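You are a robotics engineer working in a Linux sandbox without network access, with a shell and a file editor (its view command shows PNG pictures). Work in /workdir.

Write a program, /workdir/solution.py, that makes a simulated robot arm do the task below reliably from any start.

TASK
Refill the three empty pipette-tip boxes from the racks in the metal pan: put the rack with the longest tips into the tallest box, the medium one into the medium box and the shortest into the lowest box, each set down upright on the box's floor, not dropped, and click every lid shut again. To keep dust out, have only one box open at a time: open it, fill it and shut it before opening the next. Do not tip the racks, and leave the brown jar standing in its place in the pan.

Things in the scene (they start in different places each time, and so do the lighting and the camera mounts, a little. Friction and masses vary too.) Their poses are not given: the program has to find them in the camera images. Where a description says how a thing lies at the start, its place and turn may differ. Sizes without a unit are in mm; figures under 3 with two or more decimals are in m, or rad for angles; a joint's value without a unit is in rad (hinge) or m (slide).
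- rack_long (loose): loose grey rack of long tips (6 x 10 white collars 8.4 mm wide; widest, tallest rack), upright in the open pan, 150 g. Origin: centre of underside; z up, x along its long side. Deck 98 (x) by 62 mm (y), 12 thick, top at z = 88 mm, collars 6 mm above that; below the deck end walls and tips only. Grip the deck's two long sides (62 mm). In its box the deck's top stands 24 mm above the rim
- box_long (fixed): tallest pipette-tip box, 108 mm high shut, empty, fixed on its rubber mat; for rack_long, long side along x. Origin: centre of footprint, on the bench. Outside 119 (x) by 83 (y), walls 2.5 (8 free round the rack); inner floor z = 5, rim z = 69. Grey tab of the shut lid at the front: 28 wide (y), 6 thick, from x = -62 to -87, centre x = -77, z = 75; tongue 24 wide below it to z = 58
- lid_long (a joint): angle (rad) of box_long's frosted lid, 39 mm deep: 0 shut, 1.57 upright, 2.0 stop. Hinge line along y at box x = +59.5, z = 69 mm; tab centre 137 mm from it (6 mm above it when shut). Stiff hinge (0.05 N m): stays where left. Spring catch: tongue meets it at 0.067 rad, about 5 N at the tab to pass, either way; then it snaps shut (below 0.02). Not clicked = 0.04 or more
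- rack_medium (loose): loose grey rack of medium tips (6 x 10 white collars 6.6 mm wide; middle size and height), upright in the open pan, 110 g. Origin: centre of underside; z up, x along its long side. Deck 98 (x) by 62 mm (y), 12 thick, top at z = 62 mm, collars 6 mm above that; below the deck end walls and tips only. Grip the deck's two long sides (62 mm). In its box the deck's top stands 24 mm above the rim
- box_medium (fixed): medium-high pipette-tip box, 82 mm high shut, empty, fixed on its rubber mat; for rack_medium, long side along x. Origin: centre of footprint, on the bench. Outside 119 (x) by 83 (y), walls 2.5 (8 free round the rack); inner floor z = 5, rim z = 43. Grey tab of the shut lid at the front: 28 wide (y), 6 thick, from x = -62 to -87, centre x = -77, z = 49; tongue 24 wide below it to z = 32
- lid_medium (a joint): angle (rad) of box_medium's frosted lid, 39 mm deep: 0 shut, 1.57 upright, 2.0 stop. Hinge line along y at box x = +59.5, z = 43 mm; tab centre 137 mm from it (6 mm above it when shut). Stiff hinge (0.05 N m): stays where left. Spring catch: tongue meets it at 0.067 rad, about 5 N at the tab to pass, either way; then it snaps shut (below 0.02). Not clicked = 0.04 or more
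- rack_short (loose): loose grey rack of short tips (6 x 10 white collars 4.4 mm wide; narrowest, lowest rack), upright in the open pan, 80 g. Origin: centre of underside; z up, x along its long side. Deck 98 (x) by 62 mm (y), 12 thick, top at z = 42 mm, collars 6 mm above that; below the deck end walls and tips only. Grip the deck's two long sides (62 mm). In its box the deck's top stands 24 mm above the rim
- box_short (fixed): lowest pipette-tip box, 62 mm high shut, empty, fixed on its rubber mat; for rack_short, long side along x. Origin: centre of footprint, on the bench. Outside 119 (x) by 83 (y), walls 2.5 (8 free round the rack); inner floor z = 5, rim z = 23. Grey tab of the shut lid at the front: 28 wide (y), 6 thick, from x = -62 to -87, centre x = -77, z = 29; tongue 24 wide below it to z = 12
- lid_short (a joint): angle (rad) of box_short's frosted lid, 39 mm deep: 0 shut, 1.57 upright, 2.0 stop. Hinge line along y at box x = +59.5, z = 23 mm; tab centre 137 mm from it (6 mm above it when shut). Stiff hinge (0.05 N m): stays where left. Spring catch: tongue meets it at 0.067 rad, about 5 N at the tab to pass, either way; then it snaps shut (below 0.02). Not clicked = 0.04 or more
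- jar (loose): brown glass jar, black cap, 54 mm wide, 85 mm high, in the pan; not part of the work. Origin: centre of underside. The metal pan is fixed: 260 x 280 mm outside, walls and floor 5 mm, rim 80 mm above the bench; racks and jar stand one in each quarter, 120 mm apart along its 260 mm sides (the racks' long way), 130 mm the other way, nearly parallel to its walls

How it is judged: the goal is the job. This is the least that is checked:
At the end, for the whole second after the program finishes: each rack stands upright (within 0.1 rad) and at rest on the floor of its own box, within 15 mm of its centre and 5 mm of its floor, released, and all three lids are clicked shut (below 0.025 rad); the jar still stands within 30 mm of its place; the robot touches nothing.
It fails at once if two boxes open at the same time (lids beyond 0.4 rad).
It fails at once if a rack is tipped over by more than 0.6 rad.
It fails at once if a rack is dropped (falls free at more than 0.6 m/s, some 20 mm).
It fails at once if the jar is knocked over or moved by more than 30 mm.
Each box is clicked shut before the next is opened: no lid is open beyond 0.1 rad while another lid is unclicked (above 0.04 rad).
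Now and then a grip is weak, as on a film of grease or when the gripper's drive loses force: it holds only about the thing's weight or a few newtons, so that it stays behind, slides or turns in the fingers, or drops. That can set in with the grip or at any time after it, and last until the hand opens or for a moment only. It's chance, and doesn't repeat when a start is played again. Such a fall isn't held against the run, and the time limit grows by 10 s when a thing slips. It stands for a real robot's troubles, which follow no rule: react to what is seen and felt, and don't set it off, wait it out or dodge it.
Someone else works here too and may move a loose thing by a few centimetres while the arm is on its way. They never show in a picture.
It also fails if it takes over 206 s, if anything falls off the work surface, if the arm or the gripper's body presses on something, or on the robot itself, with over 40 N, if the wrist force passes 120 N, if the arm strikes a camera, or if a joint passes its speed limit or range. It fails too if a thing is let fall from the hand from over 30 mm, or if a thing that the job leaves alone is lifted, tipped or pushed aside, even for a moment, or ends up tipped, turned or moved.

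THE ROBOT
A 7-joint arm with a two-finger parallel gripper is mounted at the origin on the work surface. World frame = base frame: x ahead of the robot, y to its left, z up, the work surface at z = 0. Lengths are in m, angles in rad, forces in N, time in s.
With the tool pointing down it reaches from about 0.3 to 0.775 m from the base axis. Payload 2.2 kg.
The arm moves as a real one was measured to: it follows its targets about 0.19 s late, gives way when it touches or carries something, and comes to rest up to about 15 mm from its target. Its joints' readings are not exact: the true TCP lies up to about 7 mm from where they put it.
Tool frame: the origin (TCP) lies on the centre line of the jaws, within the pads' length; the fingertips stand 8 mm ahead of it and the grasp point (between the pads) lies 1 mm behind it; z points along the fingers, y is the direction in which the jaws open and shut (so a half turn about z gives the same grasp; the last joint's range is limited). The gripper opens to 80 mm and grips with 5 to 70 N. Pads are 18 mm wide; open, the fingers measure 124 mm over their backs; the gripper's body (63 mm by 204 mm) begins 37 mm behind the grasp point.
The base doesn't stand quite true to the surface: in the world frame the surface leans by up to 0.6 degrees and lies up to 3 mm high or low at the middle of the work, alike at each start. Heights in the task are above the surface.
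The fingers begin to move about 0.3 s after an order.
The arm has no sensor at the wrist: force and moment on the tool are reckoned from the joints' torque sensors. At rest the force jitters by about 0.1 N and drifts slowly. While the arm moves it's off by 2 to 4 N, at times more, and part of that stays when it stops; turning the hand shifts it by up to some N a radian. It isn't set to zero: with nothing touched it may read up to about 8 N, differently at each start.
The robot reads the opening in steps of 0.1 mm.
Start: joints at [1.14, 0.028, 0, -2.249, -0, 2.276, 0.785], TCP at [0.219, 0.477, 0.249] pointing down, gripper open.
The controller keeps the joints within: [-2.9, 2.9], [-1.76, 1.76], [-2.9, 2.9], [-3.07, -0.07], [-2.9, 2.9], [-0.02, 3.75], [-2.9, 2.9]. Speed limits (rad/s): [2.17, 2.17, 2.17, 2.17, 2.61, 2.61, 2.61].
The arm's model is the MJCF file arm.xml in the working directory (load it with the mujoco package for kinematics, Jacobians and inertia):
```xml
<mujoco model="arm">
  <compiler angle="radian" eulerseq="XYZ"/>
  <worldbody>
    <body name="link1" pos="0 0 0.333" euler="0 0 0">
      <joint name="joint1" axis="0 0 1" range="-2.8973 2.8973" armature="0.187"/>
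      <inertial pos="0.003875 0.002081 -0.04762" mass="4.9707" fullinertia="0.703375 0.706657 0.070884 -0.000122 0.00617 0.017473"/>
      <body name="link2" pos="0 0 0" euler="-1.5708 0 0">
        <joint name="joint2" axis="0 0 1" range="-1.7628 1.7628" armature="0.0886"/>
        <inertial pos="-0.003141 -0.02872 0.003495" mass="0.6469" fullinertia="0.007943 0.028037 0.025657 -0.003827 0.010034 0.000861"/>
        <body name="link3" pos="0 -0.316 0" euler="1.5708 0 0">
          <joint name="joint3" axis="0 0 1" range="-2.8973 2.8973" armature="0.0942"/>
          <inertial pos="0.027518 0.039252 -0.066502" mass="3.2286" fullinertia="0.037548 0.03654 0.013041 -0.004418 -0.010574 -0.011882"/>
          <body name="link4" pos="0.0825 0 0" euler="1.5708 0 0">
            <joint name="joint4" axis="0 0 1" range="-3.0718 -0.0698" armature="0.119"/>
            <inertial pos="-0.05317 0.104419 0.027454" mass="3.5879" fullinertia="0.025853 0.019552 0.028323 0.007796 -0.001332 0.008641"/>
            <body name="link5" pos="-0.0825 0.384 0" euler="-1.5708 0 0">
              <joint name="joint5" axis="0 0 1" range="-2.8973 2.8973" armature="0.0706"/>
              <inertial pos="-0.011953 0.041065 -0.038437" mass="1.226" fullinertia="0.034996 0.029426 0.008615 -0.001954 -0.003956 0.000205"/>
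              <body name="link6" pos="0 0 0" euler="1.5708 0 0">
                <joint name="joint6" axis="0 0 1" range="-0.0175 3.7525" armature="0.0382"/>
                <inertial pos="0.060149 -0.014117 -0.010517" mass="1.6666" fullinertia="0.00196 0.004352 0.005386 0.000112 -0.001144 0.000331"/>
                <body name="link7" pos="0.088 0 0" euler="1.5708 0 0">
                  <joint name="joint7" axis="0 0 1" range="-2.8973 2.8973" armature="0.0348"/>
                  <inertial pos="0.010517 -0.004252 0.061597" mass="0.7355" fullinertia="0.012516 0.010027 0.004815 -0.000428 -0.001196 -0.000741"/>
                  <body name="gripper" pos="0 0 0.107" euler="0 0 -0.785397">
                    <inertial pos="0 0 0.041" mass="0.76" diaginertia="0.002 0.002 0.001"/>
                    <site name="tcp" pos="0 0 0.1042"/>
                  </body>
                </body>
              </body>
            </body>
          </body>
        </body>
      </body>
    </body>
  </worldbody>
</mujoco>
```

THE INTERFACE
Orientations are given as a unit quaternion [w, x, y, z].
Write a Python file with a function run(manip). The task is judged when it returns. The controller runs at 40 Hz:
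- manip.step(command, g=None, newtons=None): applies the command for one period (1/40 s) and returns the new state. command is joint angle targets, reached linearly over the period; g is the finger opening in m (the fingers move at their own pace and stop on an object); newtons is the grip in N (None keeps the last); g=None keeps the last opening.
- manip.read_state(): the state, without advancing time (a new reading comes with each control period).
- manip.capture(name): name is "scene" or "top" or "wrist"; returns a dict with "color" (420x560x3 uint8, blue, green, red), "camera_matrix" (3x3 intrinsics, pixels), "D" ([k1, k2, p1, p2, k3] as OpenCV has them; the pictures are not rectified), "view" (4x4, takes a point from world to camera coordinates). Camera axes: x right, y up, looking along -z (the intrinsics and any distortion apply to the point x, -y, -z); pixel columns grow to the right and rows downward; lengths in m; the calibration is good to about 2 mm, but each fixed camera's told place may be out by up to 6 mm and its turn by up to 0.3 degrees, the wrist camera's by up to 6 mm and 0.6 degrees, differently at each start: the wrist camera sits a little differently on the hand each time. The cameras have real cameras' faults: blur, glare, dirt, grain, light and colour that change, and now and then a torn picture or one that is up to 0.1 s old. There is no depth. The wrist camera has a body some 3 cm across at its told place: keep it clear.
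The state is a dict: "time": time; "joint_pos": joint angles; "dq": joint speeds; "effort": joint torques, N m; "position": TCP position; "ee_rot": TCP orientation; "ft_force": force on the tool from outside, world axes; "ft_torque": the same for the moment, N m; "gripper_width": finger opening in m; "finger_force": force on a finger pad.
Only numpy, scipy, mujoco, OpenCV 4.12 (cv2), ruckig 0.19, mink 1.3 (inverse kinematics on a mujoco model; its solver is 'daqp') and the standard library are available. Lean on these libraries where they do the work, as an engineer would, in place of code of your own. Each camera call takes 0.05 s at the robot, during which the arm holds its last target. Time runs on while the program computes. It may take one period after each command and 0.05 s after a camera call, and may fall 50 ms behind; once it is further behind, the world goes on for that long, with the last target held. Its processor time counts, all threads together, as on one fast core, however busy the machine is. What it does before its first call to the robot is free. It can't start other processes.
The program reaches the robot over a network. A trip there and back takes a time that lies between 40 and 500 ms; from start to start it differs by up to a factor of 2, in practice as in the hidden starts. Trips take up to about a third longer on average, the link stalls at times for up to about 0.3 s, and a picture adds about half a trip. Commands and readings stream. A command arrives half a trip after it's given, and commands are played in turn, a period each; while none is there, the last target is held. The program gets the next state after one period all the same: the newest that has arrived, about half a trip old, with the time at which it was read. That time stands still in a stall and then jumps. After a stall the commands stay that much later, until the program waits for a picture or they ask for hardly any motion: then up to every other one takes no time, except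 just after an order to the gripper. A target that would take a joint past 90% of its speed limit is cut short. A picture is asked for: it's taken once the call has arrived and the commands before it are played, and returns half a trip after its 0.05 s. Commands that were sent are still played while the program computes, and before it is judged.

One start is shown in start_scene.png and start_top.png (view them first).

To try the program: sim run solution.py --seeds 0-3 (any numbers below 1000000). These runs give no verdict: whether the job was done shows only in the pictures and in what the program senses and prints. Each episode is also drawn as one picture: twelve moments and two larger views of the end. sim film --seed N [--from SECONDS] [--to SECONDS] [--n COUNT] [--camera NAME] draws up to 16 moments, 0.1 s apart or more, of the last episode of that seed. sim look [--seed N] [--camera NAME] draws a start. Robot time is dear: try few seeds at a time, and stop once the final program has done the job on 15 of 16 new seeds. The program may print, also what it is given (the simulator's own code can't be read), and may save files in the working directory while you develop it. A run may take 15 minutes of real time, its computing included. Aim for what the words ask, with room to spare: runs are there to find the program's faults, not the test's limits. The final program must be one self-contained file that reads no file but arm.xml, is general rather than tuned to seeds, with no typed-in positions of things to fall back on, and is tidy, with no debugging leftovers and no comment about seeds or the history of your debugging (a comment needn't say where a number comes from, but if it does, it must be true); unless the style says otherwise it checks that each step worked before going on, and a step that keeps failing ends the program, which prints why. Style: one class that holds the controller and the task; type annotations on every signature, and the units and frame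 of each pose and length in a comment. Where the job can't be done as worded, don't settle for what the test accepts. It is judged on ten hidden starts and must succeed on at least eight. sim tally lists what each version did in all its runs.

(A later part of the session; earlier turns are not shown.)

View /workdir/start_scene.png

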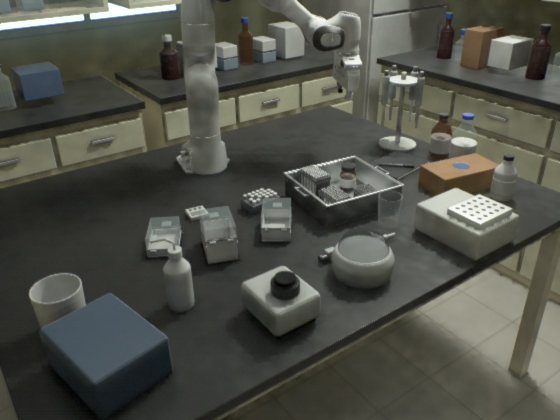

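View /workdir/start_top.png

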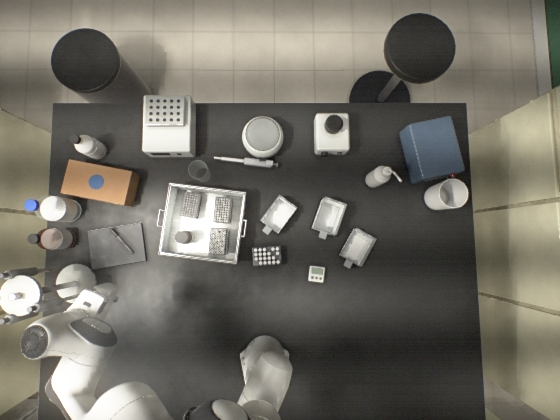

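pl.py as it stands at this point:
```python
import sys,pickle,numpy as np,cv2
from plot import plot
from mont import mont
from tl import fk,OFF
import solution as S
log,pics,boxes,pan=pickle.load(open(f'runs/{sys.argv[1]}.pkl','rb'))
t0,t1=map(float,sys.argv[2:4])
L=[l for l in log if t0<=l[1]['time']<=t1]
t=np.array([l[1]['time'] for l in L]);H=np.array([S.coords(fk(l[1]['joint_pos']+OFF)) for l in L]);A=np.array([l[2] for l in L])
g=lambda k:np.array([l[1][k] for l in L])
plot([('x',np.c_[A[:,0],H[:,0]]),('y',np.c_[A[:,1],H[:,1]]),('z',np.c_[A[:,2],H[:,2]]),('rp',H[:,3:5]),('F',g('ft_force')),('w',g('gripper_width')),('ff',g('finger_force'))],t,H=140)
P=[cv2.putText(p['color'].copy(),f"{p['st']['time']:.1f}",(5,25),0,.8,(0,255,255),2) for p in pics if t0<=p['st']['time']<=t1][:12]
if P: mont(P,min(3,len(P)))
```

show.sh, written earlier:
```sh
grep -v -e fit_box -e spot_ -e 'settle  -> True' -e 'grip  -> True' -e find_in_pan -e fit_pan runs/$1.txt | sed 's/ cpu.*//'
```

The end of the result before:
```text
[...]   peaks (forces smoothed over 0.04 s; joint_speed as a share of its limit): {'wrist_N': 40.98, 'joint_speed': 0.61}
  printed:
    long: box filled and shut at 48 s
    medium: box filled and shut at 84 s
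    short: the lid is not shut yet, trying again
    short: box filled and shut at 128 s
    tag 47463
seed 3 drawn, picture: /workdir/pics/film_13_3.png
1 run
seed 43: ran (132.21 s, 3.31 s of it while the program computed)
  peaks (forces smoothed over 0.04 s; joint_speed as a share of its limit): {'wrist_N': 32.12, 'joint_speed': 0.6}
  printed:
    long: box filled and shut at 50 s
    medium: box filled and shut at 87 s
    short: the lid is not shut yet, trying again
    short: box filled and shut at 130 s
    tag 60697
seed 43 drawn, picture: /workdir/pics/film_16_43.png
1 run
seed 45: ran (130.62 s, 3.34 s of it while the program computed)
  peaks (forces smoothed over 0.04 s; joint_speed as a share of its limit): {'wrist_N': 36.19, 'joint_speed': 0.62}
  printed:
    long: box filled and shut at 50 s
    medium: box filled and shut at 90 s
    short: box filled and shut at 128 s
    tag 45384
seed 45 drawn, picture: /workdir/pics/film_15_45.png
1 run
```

```bash
cd /workdir; for t in 43118 47463 60697 45384; do echo == $t; grep -e 'fit_box' runs/$t.txt | tail -n +10 | sed 's/ cpu.*//'; sh show.sh $t | grep -v -e 'find_rack' -e carry -e 'pick ' -e fit_fing -e survey -e jar; done; python pl.py 43118 13 30
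```

View /workdir/p.png

```text
== 43118
  11.9 fit_box long -> (0.842 [ 538.  -261.1    0.1    0.     0.  -336.8]) 
  22.1 fit_box long -> (0.815 [ 538.  -261.1    0.     0.     0.  -336.8]) 
  60.8 fit_box medium -> (0.794 [ 418.6 -446.    -0.1    0.     0.  -635.9]) 
 100.4 fit_box short -> (0.812 [ 561.8    3.4    0.5    0.     0.  -487.2]) 
  11.9 tab_hold long -> [ 0.  0. -6.  0.  0.  0.] miss [1.8 0.6 0.9] w 80.5 ff 0
  15.0 settle  -> False miss [ 0.1  0.1 -5.2] w 48.0 ff 0
  15.6 swing_tab long -> None miss [  1.   -0.2 -23.2] w 48.0 ff 0
  15.6 PRINT long: the tab was missed or slipped, trying again
  20.5 press_lid long -> True miss [  0.6   1.7 -19. ] w 0.4 ff 0
  22.1 tab_hold long -> [ 0.  0. -6.  0.  0.  0.] miss [-0.1  1.1  0.9] w 0.4 ff 0
  29.7 swing_tab long -> 1.681 miss [ -0.5   0.4 -19.1] w 48.0 ff 0
  34.6 plan_grip long -> [ 567.1  314.1   79.7    4.9   -2.4 -166.5] miss [ 1.6  0.4 -0.6] w 76.0 ff 0
  44.2 set_down long -> True miss [-1.5  1.4 -0.4] w 61.6 ff 40
  46.3 seated long -> True miss [-0.9  1.5  1.3] w 76.0 ff 0
  46.3 tab_hold long -> [ 0.  0. -6.  0.  0.  0.] miss [-0.9  1.5  1.3] w 76.0 ff 0
  54.1 swing_tab long -> 0.437 miss [  0.4   0.5 -19.8] w 48.0 ff 0
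  59.0 press_lid long -> True miss [ -0.4   2.2 -14.9] w 0.4 ff 0
  59.0 PRINT long: box filled and shut at 59 s
  60.8 tab_hold medium -> [ 0.  0. -6.  0.  0.  0.] miss [0.1 1.6 0.2] w 0.4 ff 0
  68.4 swing_tab medium -> 1.681 miss [  0.3   1.4 -18. ] w 48.0 ff 0
  73.7 plan_grip medium -> [551.9 174.3  53.1   2.9  -2.  -36.8] miss [ 0.7 -0.  -0.6] w 76.0 ff 0
  82.8 set_down medium -> True miss [-0.9  2.8 -1.1] w 61.6 ff 40
  85.0 seated medium -> True miss [0.4 3.  1.6] w 76.0 ff 0
  85.0 tab_hold medium -> [ 0.  0. -6.  0.  0.  0.] miss [0.4 3.  1.6] w 76.0 ff 0
  92.8 swing_tab medium -> 0.434 miss [  0.5   1.  -19.3] w 48.0 ff 0
  97.7 press_lid medium -> True miss [  1.    2.5 -15.1] w 0.4 ff 0
  97.7 PRINT medium: box filled and shut at 98 s
 100.4 tab_hold short -> [   0.1    0.8   -4.4  180.     0.  -100. ] miss [-0.2  0.5  0. ] w 0.4 ff 0
 108.1 swing_tab short -> 1.677 miss [  0.4   1.9 -18.4] w 48.0 ff 0
 112.2 plan_grip short -> [ 410.8  322.    38.3    7.2   -1.6 -200.3] miss [-1.8 -1.6 -1.3] w 76.0 ff 0
 121.6 set_down short -> True miss [-2.1  0.  -1.4] w 62.4 ff 39
 123.9 seated short -> True miss [-0.8  0.9  2.2] w 76.0 ff 0
 123.9 tab_hold short -> [ 0.  0. -6.  0.  0.  0.] miss [-0.8  0.9  2.2] w 76.0 ff 0
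 131.7 swing_tab short -> 0.428 miss [  0.6   0.2 -19.6] w 48.0 ff 0
 136.6 press_lid short -> True miss [  0.1  -0.1 -18.5] w 0.4 ff 0
 136.6 PRINT short: box filled and shut at 137 s
== 47463
  12.3 fit_box long -> (0.772 [ 568.9 -208.     0.6    0.     0.  -478.4]) 
  50.2 fit_box medium -> (0.806 [ 537.5    3.1    0.9    0.     0.  -438.1]) 
  87.1 fit_box short -> (0.787 [ 396.8 -439.3   -0.2    0.     0.  -362. ]) 
  12.3 tab_hold long -> [ 0.  0. -6.  0.  0.  0.] miss [-0.1  1.   0.1] w 80.5 ff 0
  19.9 swing_tab long -> 1.680 miss [ -0.5   0.4 -18.1] w 48.0 ff 0
  24.6 plan_grip long -> [413.4 305.7  78.4   0.8 -10.6 -45.7] miss [-0.9 -0.9 -1.1] w 76.0 ff 0
  33.9 set_down long -> True miss [-1.4  1.6 -0.1] w 61.6 ff 40
  36.1 seated long -> True miss [-1.3  0.5  1.3] w 76.0 ff 0
  36.1 tab_hold long -> [ 0.  0. -6.  0.  0.  0.] miss [-1.3  0.5  1.3] w 76.0 ff 0
  43.2 swing_tab long -> 0.434 miss [  0.    0.3 -19.6] w 48.0 ff 0
  48.2 press_lid long -> True miss [ -1.3   0.4 -17.1] w 0.4 ff 0
  48.2 PRINT long: box filled and shut at 48 s
  50.2 tab_hold medium -> [   0.     0.2   -6.4   30.     0.  -100. ] miss [3.3 0.6 1.5] w 0.4 ff 0
  57.3 swing_tab medium -> 1.682 miss [  0.1   0.5 -22.1] w 48.0 ff 0
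  61.5 plan_grip medium -> [412.3 173.5  52.1  -0.6 -10.5  10.7] miss [-0.5 -0.5 -0.4] w 76.0 ff 0
  69.8 set_down medium -> True miss [-2.2  0.2 -2.8] w 61.8 ff 36
  72.3 seated medium -> True miss [-0.9  0.2  1.1] w 76.0 ff 0
  72.3 tab_hold medium -> [ 0.  0. -6.  0.  0.  0.] miss [-0.9  0.2  1.1] w 76.0 ff 0
  79.2 swing_tab medium -> 0.427 miss [ -0.1   0.1 -20.7] w 48.0 ff 0
  84.2 press_lid medium -> True miss [  0.   -0.1 -17.6] w 0.4 ff 0
  84.2 PRINT medium: box filled and shut at 84 s
  87.1 tab_hold short -> [ 0.  0. -6.  0.  0.  0.] miss [ 0.3  1.6 -0.1] w 0.4 ff 0
  95.4 swing_tab short -> 1.678 miss [  0.1   1.  -19.1] w 48.0 ff 0
 100.5 plan_grip short -> [514.4 172.8  35.9   1.  -10.4  80.8] miss [ 0.8  0.1 -0.7] w 76.0 ff 0
 110.5 set_down short -> True miss [-1.   3.3 -1.3] w 61.6 ff 40
 112.7 seated short -> True miss [-0.1  2.   1.9] w 76.0 ff 0
 112.7 tab_hold short -> [ 0.  0. -6.  0.  0.  0.] miss [-0.1  2.   1.9] w 76.0 ff 0
 116.0 settle  -> False miss [ -1.4   3.4 -10.9] w 48.0 ff 0
 116.5 swing_tab short -> None miss [ -0.9   3.  -29.4] w 48.0 ff 0
 116.5 PRINT short: the lid is not shut yet, trying again
 116.5 tab_hold short -> [ 0.  0. -6.  0.  0.  0.] miss [ -0.9   3.  -29.4] w 48.0 ff 0
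 123.4 swing_tab short -> 0.430 miss [  0.2   0.  -20.1] w 48.0 ff 0
 128.3 press_lid short -> True miss [  0.    1.  -15.4] w 0.4 ff 0
 128.3 PRINT short: box filled and shut at 128 s
== 60697
  13.0 fit_box long -> (0.853 [ 486.3 -273.9   -0.4    0.     0.  -666.3]) 
  52.0 fit_box medium -> (0.824 [ 615.4   23.5    1.3    0.     0.  -562.5]) 
  89.5 fit_box short -> (0.781 [ 417.6 -388.2   -0.6    0.     0.  -525.3]) 
  13.0 tab_hold long -> [ 0.  0. -6.  0.  0.  0.] miss [0.8 0.9 0.4] w 80.5 ff 0
  20.6 swing_tab long -> 1.682 miss [ -0.1   0.1 -26.6] w 48.0 ff 0
  25.5 plan_grip long -> [424.6 305.3  78.2   1.5  -3.1 115.4] miss [-0.5 -0.6 -0.8] w 76.0 ff 0
  34.9 set_down long -> True miss [-1.4  1.4 -0.6] w 61.6 ff 40
  37.1 seated long -> True miss [-1.   0.4  1.1] w 76.0 ff 0
  37.1 tab_hold long -> [ 0.  0. -6.  0.  0.  0.] miss [-1.   0.4  1.1] w 76.0 ff 0
  45.0 swing_tab long -> 0.438 miss [  0.5   0.6 -24.6] w 48.0 ff 0
  49.8 press_lid long -> True miss [ -0.8   0.8 -16.3] w 0.4 ff 0
  49.8 PRINT long: box filled and shut at 50 s
  52.0 tab_hold medium -> [ 0.  0. -6.  0.  0.  0.] miss [-0.1  0.4  0.1] w 0.4 ff 0
  59.2 swing_tab medium -> 1.683 miss [ -0.3   0.5 -19.4] w 48.0 ff 0
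  63.6 plan_grip medium -> [562.6 203.   53.2  -0.4  -3.4 214.7] miss [ 0.8  0.  -0.6] w 76.0 ff 0
  71.9 set_down medium -> True miss [-1.7 -0.2 -1.1] w 61.6 ff 40
  74.2 seated medium -> True miss [-1.  -0.2  1.5] w 76.0 ff 0
  74.2 tab_hold medium -> [ 0.  0. -6.  0.  0.  0.] miss [-1.  -0.2  1.5] w 76.0 ff 0
  82.0 swing_tab medium -> 0.430 miss [  0.3   0.3 -19.8] w 48.0 ff 0
  86.9 press_lid medium -> True miss [ -0.1  -0.1 -14.9] w 0.4 ff 0
  86.9 PRINT medium: box filled and shut at 87 s
  89.5 tab_hold short -> [   0.8    0.5   -6.8   60.  -120.   100. ] miss [0.  1.6 0. ] w 0.4 ff 0
  97.1 swing_tab short -> 1.686 miss [  0.7   1.2 -18.8] w 48.0 ff 0
 102.2 plan_grip short -> [427.6 174.9  39.5  -0.5  -2.5  72.8] miss [-0.5 -0.6 -0.5] w 76.0 ff 0
 111.8 set_down short -> True miss [-1.3  3.3 -2.4] w 61.5 ff 40
 114.0 seated short -> True miss [ 2.  -0.1  1.3] w 76.0 ff 0
 114.0 tab_hold short -> [ 0.  0. -6.  0.  0.  0.] miss [ 2.  -0.1  1.3] w 76.0 ff 0
 117.4 settle  -> False miss [-1.6  3.3 -6.6] w 48.0 ff 0
 118.0 swing_tab short -> None miss [ -0.6   2.4 -24.8] w 48.0 ff 0
 118.0 PRINT short: the lid is not shut yet, trying again
 118.0 tab_hold short -> [ 0.  0. -6.  0.  0.  0.] miss [ -0.6   2.4 -24.8] w 48.0 ff 0
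 124.8 swing_tab short -> 0.432 miss [  0.6   0.2 -21.2] w 48.0 ff 0
 129.6 press_lid short -> True miss [  0.5   1.9 -23.2] w 0.4 ff 0
 129.6 PRINT short: box filled and shut at 130 s
== 45384
  13.4 fit_box long -> (0.804 [ 555.7 -222.1    0.2    0.     0.  -549.3]) 
  52.0 fit_box medium -> (0.841 [ 382.  -395.8   -0.6    0.     0.  -410.6]) 
  92.9 fit_box short -> (0.781 [ 516.5    9.5   -0.1    0.     0.  -496.2]) 
  13.4 tab_hold long -> [ 0.  0. -6.  0.  0.  0.] miss [ 0.   1.  -0.1] w 80.5 ff 0
  21.1 swing_tab long -> 1.681 miss [  0.2  -0.4 -30.9] w 48.0 ff 0
  25.7 plan_grip long -> [484.9 308.7  78.9   5.6  -9.1 -14.2] miss [-0.8 -0.7 -0.9] w 76.0 ff 0
  34.9 set_down long -> True miss [-1.4  1.2 -0.3] w 61.6 ff 40
  37.2 seated long -> True miss [-1.3  0.5  1.3] w 76.0 ff 0
  37.2 tab_hold long -> [ 0.  0. -6.  0.  0.  0.] miss [-1.3  0.5  1.3] w 76.0 ff 0
  45.0 swing_tab long -> 0.436 miss [  0.5   0.3 -20.5] w 48.0 ff 0
  49.9 press_lid long -> True miss [ -0.9   0.4 -16.5] w 0.4 ff 0
  49.9 PRINT long: box filled and shut at 50 s
  52.0 tab_hold medium -> [ 0.  0. -6.  0.  0.  0.] miss [ 1.1  0.7 -0.8] w 0.4 ff 0
  59.5 swing_tab medium -> 1.682 miss [  0.4   1.2 -19.1] w 48.0 ff 0
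  64.7 plan_grip medium -> [602.7 306.6  54.    4.5 -10.6  24.1] miss [ 1.1  0.6 -0.4] w 76.0 ff 0
  75.1 set_down medium -> True miss [-1.6  2.3 -0.6] w 61.6 ff 40
  77.3 seated medium -> True miss [-0.4  2.1  1.2] w 76.0 ff 0
  77.3 tab_hold medium -> [ 0.  0. -6.  0.  0.  0.] miss [-0.4  2.1  1.2] w 76.0 ff 0
  85.3 swing_tab medium -> 0.436 miss [  0.6   0.9 -20.7] w 48.0 ff 0
  90.1 press_lid medium -> True miss [  0.4   2.  -16.9] w 0.4 ff 0
  90.1 PRINT medium: box filled and shut at 90 s
  92.9 tab_hold short -> [   0.1    0.8   -4.4  180.     0.  -100. ] miss [-0.1  0.4 -0.1] w 0.4 ff 0
 100.3 swing_tab short -> 1.678 miss [  0.5   1.7 -20. ] w 48.0 ff 0
 104.3 plan_grip short -> [479.6 181.7  38.3   4.3  -8.2 -34.6] miss [-0.4 -0.5 -0.4] w 76.0 ff 0
 112.4 set_down short -> True miss [-1.9  0.1 -0.5] w 61.6 ff 40
 114.7 seated short -> True miss [-0.8  0.2  1.2] w 76.0 ff 0
 114.7 tab_hold short -> [ 0.  0. -6.  0.  0.  0.] miss [-0.8  0.2  1.2] w 76.0 ff 0
 123.0 swing_tab short -> 0.428 miss [  1.    0.2 -22.3] w 48.0 ff 0
 128.0 press_lid short -> True miss [  0.1  -0.4 -20.1] w 0.4 ff 0
 128.0 PRINT short: box filled and shut at 128 s
```

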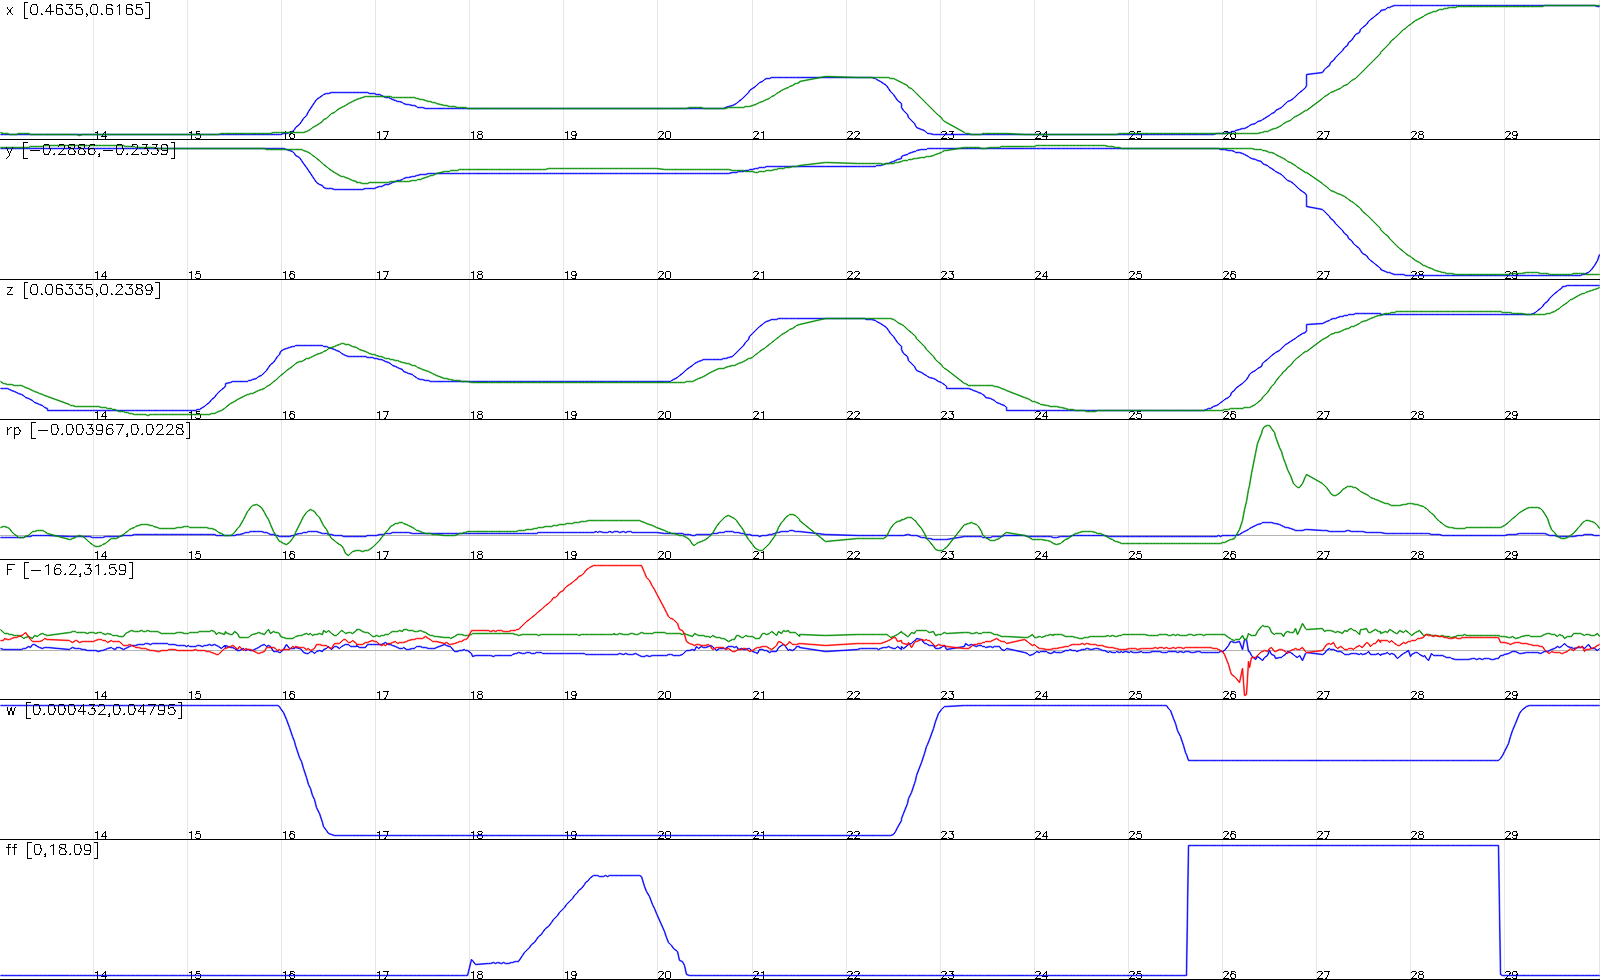

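```bash
cd /workdir; python pl.py 60697 104 115; cp p.png p1.png; cp m.png m1.png; python pl.py 47463 62 73; cp p.png p2.png; python pl.py 43118 113 124; python -c "
import cv2,numpy as np
cv2.imwrite('p.png',np.hstack([cv2.resize(cv2.imread(f),(700,980),interpolation=cv2.INTER_AREA) for f in ('p1.png','p2.png','p.png')]))"; grep -A4 'carry short' runs/60697.txt runs/43118.txt; grep -A4 'carry medium' runs/47463.txt
```

View /workdir/p.png

```text
runs/60697.txt: 108.7 carry short -> True miss [-11.7   7.4  43.2] w 61.5 ff 40 cpu 0.30
runs/60697.txt- 109.6 find_rack short -> (24 [ 414.8 -393.6   87.9  120.3   -0.7 -524.2])  cpu 0.18
runs/60697.txt- 111.8 set_down short -> True miss [-1.3  3.3 -2.4] w 61.5 ff 40 cpu 0.47
runs/60697.txt- 114.0 find_rack short -> (60 [ 415.8 -387.8   51.8    2.5   -4.7 -521.4])  cpu 0.09
runs/60697.txt- 114.0 seated short -> True miss [ 2.  -0.1  1.3] w 76.0 ff 0 cpu 0.22
--
runs/43118.txt: 118.2 carry short -> True miss [-11.    3.   41.4] w 62.4 ff 39 cpu 0.25
runs/43118.txt- 119.0 find_rack short -> (15 [ 563.6    5.6   84.3   -0.1   23.8 -396.5])  cpu 0.20
runs/43118.txt- 121.6 set_down short -> True miss [-2.1  0.  -1.4] w 62.4 ff 39 cpu 0.47
runs/43118.txt- 123.9 find_rack short -> (60 [ 559.9    3.4   52.7    4.5   -1.9 -487.2])  cpu 0.08
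runs/43118.txt- 123.9 seated short -> True miss [-0.8  0.9  2.2] w 76.0 ff 0 cpu 0.21
  66.2 carry medium -> True miss [-11.8   2.2  34.1] w 61.8 ff 36 cpu 0.19
  67.0 find_rack medium -> (30 [ 537.4    3.3  126.1   -0.7   -5.  -441.5])  cpu 0.14
  69.8 set_down medium -> True miss [-2.2  0.2 -2.8] w 61.8 ff 36 cpu 0.45
  72.3 find_rack medium -> (60 [ 536.7    3.2   73.1    2.7  -10.3 -436.2])  cpu 0.08
  72.3 seated medium -> True miss [-0.9  0.2  1.1] w 76.0 ff 0 cpu 0.23
```

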